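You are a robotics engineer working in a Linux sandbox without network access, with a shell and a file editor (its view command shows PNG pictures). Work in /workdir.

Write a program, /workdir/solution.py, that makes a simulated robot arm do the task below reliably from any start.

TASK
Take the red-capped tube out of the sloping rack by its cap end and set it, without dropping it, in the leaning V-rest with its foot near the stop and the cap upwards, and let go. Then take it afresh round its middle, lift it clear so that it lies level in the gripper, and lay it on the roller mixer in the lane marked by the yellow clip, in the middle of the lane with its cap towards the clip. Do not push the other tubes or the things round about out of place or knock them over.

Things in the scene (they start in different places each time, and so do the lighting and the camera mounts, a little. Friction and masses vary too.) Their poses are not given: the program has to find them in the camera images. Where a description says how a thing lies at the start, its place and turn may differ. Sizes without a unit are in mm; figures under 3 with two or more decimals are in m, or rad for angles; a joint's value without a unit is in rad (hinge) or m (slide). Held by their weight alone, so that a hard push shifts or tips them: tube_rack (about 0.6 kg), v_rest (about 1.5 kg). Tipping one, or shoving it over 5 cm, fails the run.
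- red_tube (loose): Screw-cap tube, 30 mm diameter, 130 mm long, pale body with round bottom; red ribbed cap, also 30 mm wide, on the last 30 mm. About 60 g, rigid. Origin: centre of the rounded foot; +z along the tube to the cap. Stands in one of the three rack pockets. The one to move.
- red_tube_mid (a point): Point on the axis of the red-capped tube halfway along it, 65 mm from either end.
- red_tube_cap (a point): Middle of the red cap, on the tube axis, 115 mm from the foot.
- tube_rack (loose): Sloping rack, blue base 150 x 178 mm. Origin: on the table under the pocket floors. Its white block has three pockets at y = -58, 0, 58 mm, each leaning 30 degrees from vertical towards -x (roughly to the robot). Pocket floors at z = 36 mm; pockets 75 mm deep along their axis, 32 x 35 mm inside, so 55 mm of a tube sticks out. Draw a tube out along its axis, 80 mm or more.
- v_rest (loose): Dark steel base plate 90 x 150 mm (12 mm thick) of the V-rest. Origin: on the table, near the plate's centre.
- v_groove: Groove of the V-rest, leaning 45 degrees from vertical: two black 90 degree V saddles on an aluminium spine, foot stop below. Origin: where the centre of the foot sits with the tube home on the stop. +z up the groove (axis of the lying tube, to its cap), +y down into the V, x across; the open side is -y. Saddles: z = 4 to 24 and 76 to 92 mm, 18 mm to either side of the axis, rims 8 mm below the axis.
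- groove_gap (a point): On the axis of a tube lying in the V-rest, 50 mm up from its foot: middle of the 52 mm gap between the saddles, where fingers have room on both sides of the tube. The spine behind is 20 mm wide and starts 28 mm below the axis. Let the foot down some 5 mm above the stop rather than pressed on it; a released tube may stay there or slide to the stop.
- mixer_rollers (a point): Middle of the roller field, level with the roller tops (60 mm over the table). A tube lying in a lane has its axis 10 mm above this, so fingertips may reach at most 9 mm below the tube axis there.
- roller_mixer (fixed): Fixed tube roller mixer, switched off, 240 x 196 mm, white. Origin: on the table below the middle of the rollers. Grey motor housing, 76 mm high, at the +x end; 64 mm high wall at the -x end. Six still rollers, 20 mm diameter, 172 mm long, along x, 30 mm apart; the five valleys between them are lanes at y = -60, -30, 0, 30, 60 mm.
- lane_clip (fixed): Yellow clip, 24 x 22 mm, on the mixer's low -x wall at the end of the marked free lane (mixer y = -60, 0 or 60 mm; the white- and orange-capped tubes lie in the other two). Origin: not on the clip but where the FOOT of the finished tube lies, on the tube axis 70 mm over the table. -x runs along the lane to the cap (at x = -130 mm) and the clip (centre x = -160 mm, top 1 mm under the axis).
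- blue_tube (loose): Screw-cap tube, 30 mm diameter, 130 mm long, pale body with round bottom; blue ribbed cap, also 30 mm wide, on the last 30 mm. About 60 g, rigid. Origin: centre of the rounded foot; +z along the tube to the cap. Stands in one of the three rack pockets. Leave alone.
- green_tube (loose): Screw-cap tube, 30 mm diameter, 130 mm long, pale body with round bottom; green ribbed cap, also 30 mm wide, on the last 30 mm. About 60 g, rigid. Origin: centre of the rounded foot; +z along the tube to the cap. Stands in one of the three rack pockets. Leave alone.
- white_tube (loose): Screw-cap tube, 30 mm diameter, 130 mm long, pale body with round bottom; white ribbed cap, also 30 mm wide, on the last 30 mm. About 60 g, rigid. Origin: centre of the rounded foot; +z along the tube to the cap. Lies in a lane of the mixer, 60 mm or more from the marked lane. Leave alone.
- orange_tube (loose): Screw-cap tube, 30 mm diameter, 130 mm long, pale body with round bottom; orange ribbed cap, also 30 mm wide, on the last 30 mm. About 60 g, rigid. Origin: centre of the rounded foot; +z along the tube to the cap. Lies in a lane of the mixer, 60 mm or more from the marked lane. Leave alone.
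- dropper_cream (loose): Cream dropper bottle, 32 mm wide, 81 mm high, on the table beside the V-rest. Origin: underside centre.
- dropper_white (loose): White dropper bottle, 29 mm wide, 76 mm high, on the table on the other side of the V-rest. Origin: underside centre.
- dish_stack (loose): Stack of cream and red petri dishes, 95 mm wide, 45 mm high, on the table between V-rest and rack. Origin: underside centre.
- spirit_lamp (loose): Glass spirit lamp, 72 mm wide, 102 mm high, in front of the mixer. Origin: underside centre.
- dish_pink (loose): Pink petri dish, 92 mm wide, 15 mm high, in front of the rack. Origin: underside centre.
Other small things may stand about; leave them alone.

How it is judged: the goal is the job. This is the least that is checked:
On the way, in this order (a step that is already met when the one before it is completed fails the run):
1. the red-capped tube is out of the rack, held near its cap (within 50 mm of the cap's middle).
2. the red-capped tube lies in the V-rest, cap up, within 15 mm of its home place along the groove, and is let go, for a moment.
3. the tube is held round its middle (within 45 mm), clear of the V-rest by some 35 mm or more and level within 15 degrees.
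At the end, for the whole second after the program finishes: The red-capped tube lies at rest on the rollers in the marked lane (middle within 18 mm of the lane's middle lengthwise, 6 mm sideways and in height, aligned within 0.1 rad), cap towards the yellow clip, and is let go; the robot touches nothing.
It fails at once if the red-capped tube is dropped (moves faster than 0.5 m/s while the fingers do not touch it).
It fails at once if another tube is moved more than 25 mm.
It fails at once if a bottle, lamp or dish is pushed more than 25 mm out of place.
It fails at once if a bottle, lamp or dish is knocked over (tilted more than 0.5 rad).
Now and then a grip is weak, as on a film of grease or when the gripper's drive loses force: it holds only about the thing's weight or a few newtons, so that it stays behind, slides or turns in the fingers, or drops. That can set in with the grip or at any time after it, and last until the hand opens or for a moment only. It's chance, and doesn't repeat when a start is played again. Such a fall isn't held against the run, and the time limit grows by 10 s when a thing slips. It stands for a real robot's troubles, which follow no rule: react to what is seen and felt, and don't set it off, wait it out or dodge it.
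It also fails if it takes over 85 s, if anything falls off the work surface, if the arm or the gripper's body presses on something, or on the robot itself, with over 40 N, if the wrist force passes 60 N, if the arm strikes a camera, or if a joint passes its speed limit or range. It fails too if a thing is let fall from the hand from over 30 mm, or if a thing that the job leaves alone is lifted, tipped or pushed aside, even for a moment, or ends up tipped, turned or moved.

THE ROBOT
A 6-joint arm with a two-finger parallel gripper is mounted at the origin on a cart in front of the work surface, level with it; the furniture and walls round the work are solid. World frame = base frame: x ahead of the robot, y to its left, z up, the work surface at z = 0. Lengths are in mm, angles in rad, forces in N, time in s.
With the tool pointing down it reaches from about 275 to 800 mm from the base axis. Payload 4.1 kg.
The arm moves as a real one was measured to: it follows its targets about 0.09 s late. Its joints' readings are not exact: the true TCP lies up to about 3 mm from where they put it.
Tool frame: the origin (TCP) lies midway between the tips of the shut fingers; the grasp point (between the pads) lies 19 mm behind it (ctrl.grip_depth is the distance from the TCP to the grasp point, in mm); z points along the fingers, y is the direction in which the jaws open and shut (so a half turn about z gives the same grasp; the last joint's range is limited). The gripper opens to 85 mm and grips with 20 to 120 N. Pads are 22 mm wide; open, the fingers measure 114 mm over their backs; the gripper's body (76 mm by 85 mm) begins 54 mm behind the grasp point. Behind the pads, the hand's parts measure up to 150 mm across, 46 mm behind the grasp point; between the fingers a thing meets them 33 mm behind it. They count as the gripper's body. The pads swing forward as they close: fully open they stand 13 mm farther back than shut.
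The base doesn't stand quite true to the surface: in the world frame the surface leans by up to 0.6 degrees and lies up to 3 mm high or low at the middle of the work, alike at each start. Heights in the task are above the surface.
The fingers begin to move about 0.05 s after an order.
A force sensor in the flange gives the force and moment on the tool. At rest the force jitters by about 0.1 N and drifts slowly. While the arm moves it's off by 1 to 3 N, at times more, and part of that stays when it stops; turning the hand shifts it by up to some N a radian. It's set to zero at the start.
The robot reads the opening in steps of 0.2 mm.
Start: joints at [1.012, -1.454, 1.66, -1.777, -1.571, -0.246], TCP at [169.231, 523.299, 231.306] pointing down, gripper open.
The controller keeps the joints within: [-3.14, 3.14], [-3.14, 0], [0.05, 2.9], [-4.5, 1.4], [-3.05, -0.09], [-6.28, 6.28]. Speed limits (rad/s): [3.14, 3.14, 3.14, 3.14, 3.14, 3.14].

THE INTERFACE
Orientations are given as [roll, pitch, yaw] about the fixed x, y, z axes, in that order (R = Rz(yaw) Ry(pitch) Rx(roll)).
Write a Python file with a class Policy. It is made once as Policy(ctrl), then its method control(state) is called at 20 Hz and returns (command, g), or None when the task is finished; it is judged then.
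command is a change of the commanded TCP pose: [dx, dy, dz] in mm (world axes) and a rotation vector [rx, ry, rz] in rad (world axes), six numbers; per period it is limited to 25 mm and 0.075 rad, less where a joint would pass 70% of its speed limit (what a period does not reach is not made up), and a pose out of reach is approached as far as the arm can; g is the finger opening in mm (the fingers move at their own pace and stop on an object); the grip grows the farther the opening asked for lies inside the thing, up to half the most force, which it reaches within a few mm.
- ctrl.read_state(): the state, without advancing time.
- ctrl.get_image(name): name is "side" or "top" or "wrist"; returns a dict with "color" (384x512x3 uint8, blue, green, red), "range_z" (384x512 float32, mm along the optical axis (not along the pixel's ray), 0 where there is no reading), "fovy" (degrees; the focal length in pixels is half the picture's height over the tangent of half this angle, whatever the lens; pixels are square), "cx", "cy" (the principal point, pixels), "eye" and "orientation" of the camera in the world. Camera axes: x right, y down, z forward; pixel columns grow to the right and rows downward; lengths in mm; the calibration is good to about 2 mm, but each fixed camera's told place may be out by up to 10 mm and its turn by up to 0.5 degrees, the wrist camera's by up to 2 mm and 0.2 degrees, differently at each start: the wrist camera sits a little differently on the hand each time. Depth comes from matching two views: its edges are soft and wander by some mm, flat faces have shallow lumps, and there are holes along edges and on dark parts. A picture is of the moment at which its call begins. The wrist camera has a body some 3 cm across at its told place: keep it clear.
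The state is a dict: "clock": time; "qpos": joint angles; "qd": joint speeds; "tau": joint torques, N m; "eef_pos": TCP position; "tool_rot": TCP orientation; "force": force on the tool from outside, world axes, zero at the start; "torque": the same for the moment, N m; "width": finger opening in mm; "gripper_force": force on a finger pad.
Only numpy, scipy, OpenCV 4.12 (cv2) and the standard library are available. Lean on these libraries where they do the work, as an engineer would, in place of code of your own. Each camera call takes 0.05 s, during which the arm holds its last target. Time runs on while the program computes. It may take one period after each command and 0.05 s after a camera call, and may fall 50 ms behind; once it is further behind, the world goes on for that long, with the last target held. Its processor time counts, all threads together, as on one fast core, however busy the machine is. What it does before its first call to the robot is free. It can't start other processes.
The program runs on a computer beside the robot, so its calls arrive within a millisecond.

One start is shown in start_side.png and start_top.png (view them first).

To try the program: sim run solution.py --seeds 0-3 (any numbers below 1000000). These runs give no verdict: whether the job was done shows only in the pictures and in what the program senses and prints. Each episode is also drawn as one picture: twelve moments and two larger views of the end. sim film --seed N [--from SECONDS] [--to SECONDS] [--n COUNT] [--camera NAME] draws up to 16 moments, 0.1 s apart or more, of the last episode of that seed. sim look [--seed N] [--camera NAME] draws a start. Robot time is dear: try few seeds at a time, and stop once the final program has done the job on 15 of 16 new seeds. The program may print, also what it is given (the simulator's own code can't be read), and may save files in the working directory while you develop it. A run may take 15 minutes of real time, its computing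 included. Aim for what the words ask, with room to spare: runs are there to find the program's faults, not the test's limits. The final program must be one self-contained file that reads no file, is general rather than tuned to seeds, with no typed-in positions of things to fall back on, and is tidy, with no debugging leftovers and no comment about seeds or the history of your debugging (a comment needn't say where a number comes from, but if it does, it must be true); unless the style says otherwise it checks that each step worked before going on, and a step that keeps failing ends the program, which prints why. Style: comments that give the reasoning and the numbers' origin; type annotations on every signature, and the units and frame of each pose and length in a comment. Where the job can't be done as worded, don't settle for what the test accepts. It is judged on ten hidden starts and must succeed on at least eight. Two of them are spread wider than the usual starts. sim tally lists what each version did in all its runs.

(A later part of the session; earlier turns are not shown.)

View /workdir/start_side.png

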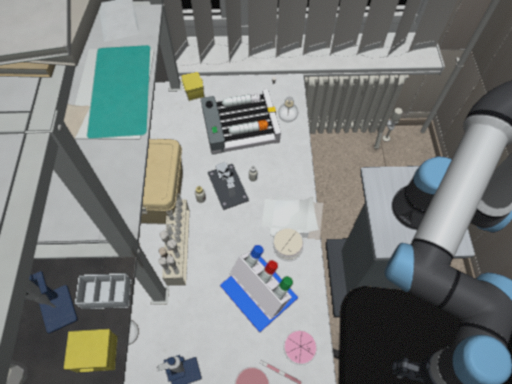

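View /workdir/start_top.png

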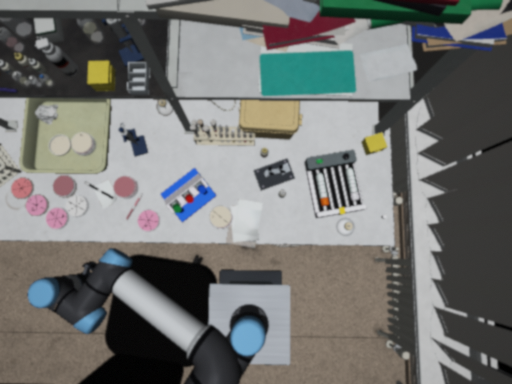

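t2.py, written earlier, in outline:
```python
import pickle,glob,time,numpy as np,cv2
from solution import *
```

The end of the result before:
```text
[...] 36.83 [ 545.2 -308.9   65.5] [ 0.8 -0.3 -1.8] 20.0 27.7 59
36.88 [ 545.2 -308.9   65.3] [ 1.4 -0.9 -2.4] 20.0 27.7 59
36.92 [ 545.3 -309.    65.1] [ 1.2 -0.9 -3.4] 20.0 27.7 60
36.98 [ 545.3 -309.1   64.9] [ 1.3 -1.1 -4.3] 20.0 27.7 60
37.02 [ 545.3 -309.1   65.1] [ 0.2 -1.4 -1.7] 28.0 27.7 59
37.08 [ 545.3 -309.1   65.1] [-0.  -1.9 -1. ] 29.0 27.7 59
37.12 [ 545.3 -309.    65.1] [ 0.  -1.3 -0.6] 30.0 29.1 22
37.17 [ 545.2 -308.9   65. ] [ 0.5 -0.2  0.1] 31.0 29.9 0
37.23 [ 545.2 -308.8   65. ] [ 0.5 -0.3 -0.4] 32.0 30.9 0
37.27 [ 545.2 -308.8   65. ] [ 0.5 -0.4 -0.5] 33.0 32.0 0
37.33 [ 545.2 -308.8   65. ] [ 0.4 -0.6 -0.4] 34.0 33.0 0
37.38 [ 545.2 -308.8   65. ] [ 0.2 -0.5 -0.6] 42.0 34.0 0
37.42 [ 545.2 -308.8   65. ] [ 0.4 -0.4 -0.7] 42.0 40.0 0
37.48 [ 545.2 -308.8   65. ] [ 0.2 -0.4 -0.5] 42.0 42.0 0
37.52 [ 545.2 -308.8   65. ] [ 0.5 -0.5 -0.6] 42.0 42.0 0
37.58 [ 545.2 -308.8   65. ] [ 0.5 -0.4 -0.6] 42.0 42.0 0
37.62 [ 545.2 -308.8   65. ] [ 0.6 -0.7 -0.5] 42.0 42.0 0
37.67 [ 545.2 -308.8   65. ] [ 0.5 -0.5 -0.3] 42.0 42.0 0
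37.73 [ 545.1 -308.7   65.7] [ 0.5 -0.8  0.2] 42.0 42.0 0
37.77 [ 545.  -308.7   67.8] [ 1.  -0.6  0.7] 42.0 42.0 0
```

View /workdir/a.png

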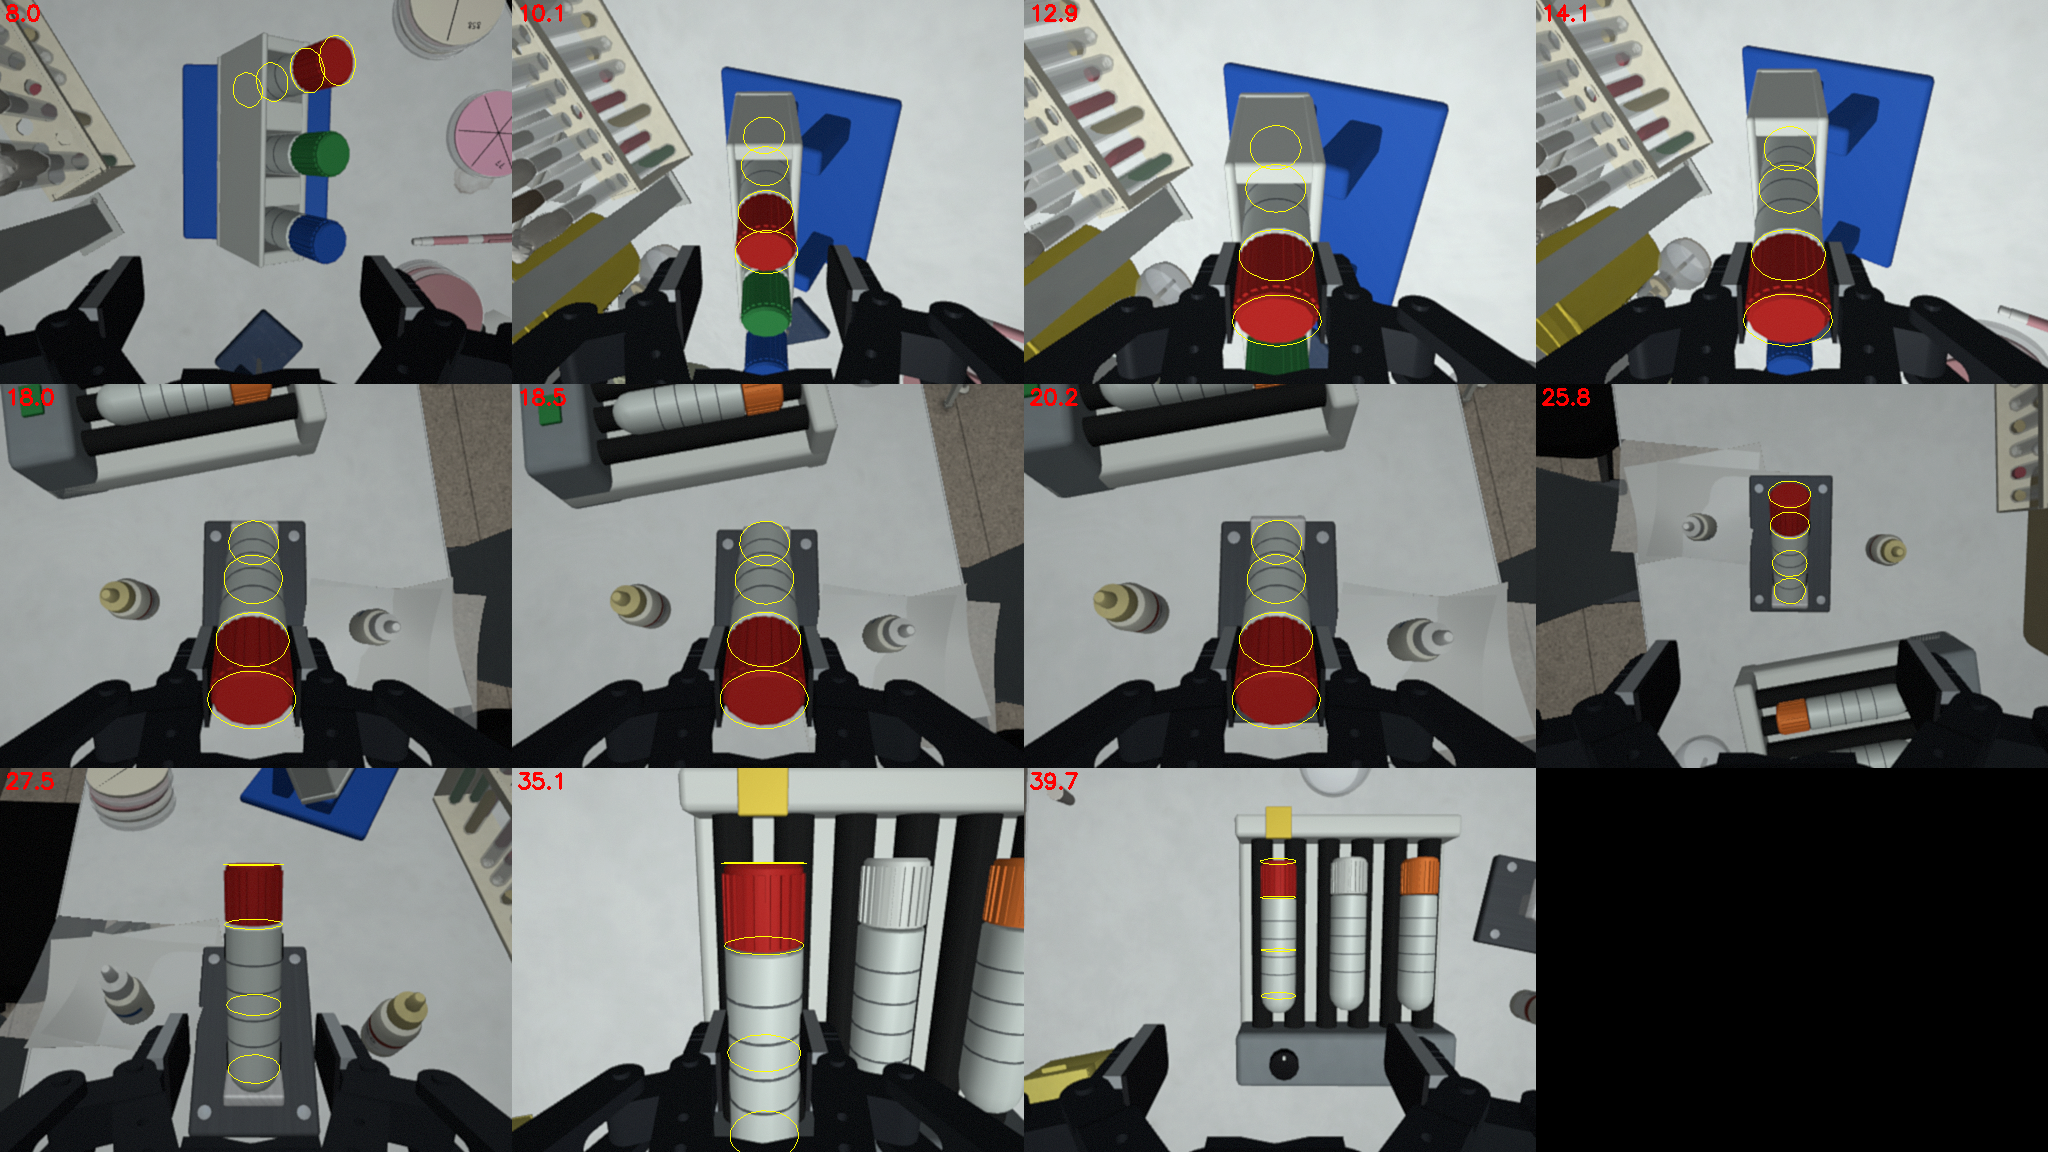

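```bash
cd /workdir; sed -i 's/^MID_REACH = 7.0 .*/MID_REACH = 8.0             # TCP past the tube'"'"'s axis, the tips 1 less; the rollers allow 9/' solution.py; cat solution.py hooks.py > dev.py; sim run dev.py --seeds 1-5
```

```text
seed 1: ran (39.43 s, 1.07 s of it while the program computed)
  peaks (forces smoothed over 0.04 s; joint_speed as a share of its limit): {'wrist_N': 3.8, 'joint_speed': 0.58}
  printed:
      7.4 pocket mid [ 0.58  0.56 -0.5 ] cap [-0.4   0.24 -0.51] ang [-1.12 -0.37]
      9.4 pocket mid [-1.16 -2.26  0.2 ] cap [-1.1  -0.65  0.17] ang [0.07 1.85]
      12.2 grip gave 0.1 [-0.27  0.19 -2.16]
      12.2 held cap [ -0.28  -0.02 -19.46] ang -21.4 0.1 w 28.7 gf 59
      13.6 held cap [ -0.37  -0.02 -19.35] ang -20.9 0.2 w 28.7 gf 59
      17.2 held cap [ -0.2    0.01 -19.32] ang -20.6 0.2 w 28.7 gf 59
      19.0 seat True 1.8 lat -0.0
      19.0 held cap [ -0.21   0.03 -19.37] ang -21.0 0.1 w 28.7 gf 59
      24.6 groove mid [ 1.53 -0.66 -1.25] cap [ 1.29 -0.61 -1.25] ang [-0.27  0.06]
      26.3 groove mid [ 2.11 -0.16 -2.55] cap [ 1.37 -0.56 -2.55] ang [-0.84 -0.45]
      29.1 grip gave -0.4 [ 0.58  0.52 -3.11]
      33.6 held cap [53.48 -0.2  -6.75] ang 90.9 -0.4 w 27.9 gf 59
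      35.4 seat True 2.1 lat -0.0
      38.1 lane mid [ 0.36 -0.54 -0.79] cap [ 0.29 -0.39 -0.79] ang [-0.08  0.17]
    Done: the tube lies in the marked lane.
    d/r_1799217801080.pkl fix [ 0.7   1.84 -0.01]
seed 2: ran (40.2 s, 1.1 s of it while the program computed)
  peaks (forces smoothed over 0.04 s; joint_speed as a share of its limit): {'wrist_N': 3.68, 'joint_speed': 0.68}
  printed:
      8.3 pocket mid [0.15 0.21 1.19] cap [-0.41 -0.05  1.19] ang [-0.64 -0.29]
      10.3 pocket mid [ 0.15 -0.53  1.36] cap [0.36 0.66 1.35] ang [0.25 1.37]
      13.1 grip gave -0.3 [ 0.    0.27 -2.5 ]
      13.1 held cap [ -0.07   0.05 -19.76] ang -21.5 -0.4 w 28.7 gf 59
      14.4 held cap [ -0.05   0.14 -19.58] ang -20.8 0.8 w 28.7 gf 59
      18.4 held cap [  0.01  -0.07 -19.6 ] ang -20.6 0.1 w 28.7 gf 59
      20.1 seat True 1.2 lat -0.0
      20.1 held cap [ -0.11  -0.05 -19.58] ang -21.0 -0.0 w 28.7 gf 59
      25.6 groove mid [1.59 0.19 0.05] cap [ 0.98 -0.07  0.04] ang [-0.7 -0.3]
      27.4 groove mid [ 2.02 -0.3   0.06] cap [ 1.33 -0.35  0.06] ang [-0.8  -0.05]
      30.2 grip gave -0.1 [-0.   -0.35 -3.6 ]
      34.6 held cap [54.56 -0.04 -7.4 ] ang 90.6 -0.3 w 27.9 gf 59
      36.1 seat True 0.6 lat 0.0
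      38.9 lane mid [0.96 0.28 0.64] cap [ 0.54 -0.1   0.64] ang [-0.48 -0.44]
    Done: the tube lies in the marked lane.
    d/r_1799217801100.pkl fix [ 1.38  0.24 -0.43]
seed 3: ran (40.95 s, 1.15 s of it while the program computed)
  peaks (forces smoothed over 0.04 s; joint_speed as a share of its limit): {'wrist_N': 4.74, 'joint_speed': 0.62}
  printed:
      8.5 pocket mid [ 4.65  0.51 -0.12] cap [-0.52  0.48 -0.39] ang [-5.93 -0.04]
      10.5 pocket mid [ 0.62 -1.38 -0.14] cap [-0.31 -0.   -0.17] ang [-1.07  1.59]
      13.4 grip gave 0.1 [-0.51  0.47 -1.63]
      13.4 held cap [ -0.5   -0.04 -19.61] ang -22.1 -0.1 w 28.7 gf 59
      14.7 held cap [ -0.5   -0.07 -19.49] ang -21.1 -0.1 w 28.7 gf 59
      18.6 held cap [ -0.41  -0.04 -19.5 ] ang -20.8 -0.0 w 28.7 gf 59
      20.4 seat True 2.1 lat 1.0
      20.4 held cap [ -0.43  -0.06 -19.5 ] ang -21.0 -0.0 w 28.7 gf 59
      25.9 groove mid [ 1.29 -0.83 -0.66] cap [ 0.84 -0.77 -0.66] ang [-0.52  0.07]
      27.7 groove mid [ 1.73 -0.65 -1.5 ] cap [ 0.98 -0.62 -1.51] ang [-0.85  0.04]
      30.5 grip gave -0.0 [ 0.62 -0.2  -4.41]
      35.1 held cap [54.01 -0.28 -6.82] ang 90.8 -0.4 w 27.9 gf 59
      36.9 seat True 2.4 lat 0.0
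      39.6 lane mid [ 0.37 -0.73  0.11] cap [ 0.26 -0.76  0.11] ang [-0.13 -0.04]
    Done: the tube lies in the marked lane.
    d/r_1799217801084.pkl fix [-0.18  0.4   0.69]
seed 4: ran (39.38 s, 0.97 s of it while the program computed)
  peaks (forces smoothed over 0.04 s; joint_speed as a share of its limit): {'wrist_N': 5.22, 'joint_speed': 0.55}
  printed:
      7.2 pocket mid [ 0.24 -0.    0.03] cap [-0.76  0.    0.02] ang [-1.14  0.01]
      9.2 pocket mid [-1.28 -1.7   0.99] cap [-0.96 -0.42  0.97] ang [0.37 1.47]
      12.0 grip gave 0.0 [-0.54  1.09 -2.35]
      12.0 held cap [ -0.34  -0.05 -19.42] ang -21.7 -0.4 w 28.7 gf 59
      13.3 held cap [ -0.28  -0.05 -19.4 ] ang -20.9 -0.1 w 28.7 gf 59
      16.9 held cap [ -0.19  -0.03 -19.33] ang -20.7 0.1 w 28.7 gf 59
      18.6 seat True 1.2 lat 0.3
      18.6 held cap [ -0.22  -0.   -19.3 ] ang -21.0 0.1 w 28.7 gf 59
      24.1 groove mid [ 2.03 -0.38 -0.88] cap [ 1.35 -0.51 -0.88] ang [-0.78 -0.15]
      25.9 groove mid [ 2.54 -0.22 -1.41] cap [ 1.79 -0.26 -1.41] ang [-0.86 -0.05]
      28.7 grip gave -0.2 [-0.16  0.34 -4.8 ]
      33.6 held cap [53.14 -0.33 -6.82] ang 90.8 -0.4 w 27.9 gf 59
      35.3 seat True 1.8 lat 0.0
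      38.0 lane mid [ 0.7  -0.15 -0.36] cap [ 0.12 -0.05 -0.36] ang [-0.67  0.12]
    Done: the tube lies in the marked lane.
    d/r_1799217801080.pkl fix [-0.4   0.45 -2.03]
seed 5: ran (41.53 s, 1.03 s of it while the program computed)
  peaks (forces smoothed over 0.04 s; joint_speed as a share of its limit): {'wrist_N': 3.95, 'joint_speed': 0.7}
  printed:
      8.8 pocket mid [-0.73  0.39 -0.21] cap [-0.73  0.16 -0.21] ang [ 0.   -0.26]
      10.8 pocket mid [-1.05 -0.8  -0.79] cap [-0.62  0.24 -0.8 ] ang [0.5  1.19]
      13.6 grip gave 0.0 [ 0.12  0.14 -1.57]
      13.6 held cap [ -0.56  -0.01 -19.86] ang -21.8 -0.3 w 28.7 gf 59
      14.9 held cap [ -0.37   0.01 -19.73] ang -20.9 -0.4 w 28.7 gf 59
      18.7 held cap [ -0.29   0.07 -19.67] ang -20.6 -0.2 w 28.7 gf 59
      20.6 seat True 2.1 lat 0.2
      20.6 held cap [ -0.32   0.05 -19.68] ang -20.9 -0.2 w 28.7 gf 59
      26.1 groove mid [ 1.15  0.06 -0.92] cap [ 0.77 -0.06 -0.92] ang [-0.43 -0.14]
      27.9 groove mid [ 1.91  0.07 -2.32] cap [ 1.29 -0.08 -2.33] ang [-0.71 -0.17]
      30.7 grip gave -0.3 [ 0.9  -0.79 -3.48]
      35.6 held cap [53.81  0.1  -6.93] ang 90.6 0.0 w 27.9 gf 59
      37.5 seat True 2.7 lat -0.0
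      40.2 lane mid [ 0.32  0.5  -0.06] cap [ 0.07  0.06 -0.06] ang [-0.29 -0.5 ]
    Done: the tube lies in the marked lane.
    d/r_1799217842328.pkl fix [-1.47  0.04 -1.09]
seed 1 drawn, picture: /workdir/pics/film_17_1.png
seed 2 drawn, picture: /workdir/pics/film_17_2.png
seed 3 drawn, picture: /workdir/pics/film_17_3.png
seed 4 drawn, picture: /workdir/pics/film_17_4.png
seed 5 drawn, picture: /workdir/pics/film_17_5.png
5 run
```

```bash
cd /workdir; cat > t3.py <<'E'
from t2 import *
for f in sorted(glob.glob('d/p_*'))[:4]:
  for n in('top','side'):
    view=View(pickle.load(open(f,'rb'))[n]); mask = view.red & view.valid & (np.abs(view.points[..., 2] - 70) < 100)
    c,l=cv2.connectedComponents(mask.astype('u1')); print(n,[(np.median(view.points[l==i],0).round().tolist(),int((l==i).sum()),int(np.median(view.hsv[1][l==i]))) for i in range(1,c) if (l==i).sum()>5])
L=pickle.load(open('d/r_1799217726559.pkl','rb')); print([(round(s['clock'],1),round(s['gripper_force'])) for s,o in L['st'] if 15<s['clock']<18][::3])
E
python3 t3.py; grep -n "def persist" solution.py
```

```text
top [([532.0, 239.0, 143.0], 31, 223)]
side [([537.0, 247.0, 127.0], 78, 210)]
top [([544.0, 255.0, 150.0], 45, 216)]
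side [([535.0, 262.0, 130.0], 78, 209)]
top [([511.0, 359.0, 136.0], 43, 211)]
side [([516.0, 369.0, 152.0], 98, 211)]
top [([513.0, 239.0, 149.0], 52, 210)]
side [([523.0, 227.0, 135.0], 74, 210)]
[(15.0, 17), (15.2, 17), (15.3, 17), (15.5, 17), (15.6, 17), (15.8, 17), (15.9, 17), (16.1, 17), (16.2, 17), (16.4, 17), (16.5, 61), (16.7, 61), (16.8, 61), (17.0, 61), (17.1, 61), (17.3, 61), (17.4, 61), (17.6, 61), (17.7, 61), (17.9, 61)]
665:    def persist(self, action: Callable[[Tube], Steps], done: Callable[[Tube], bool],
```

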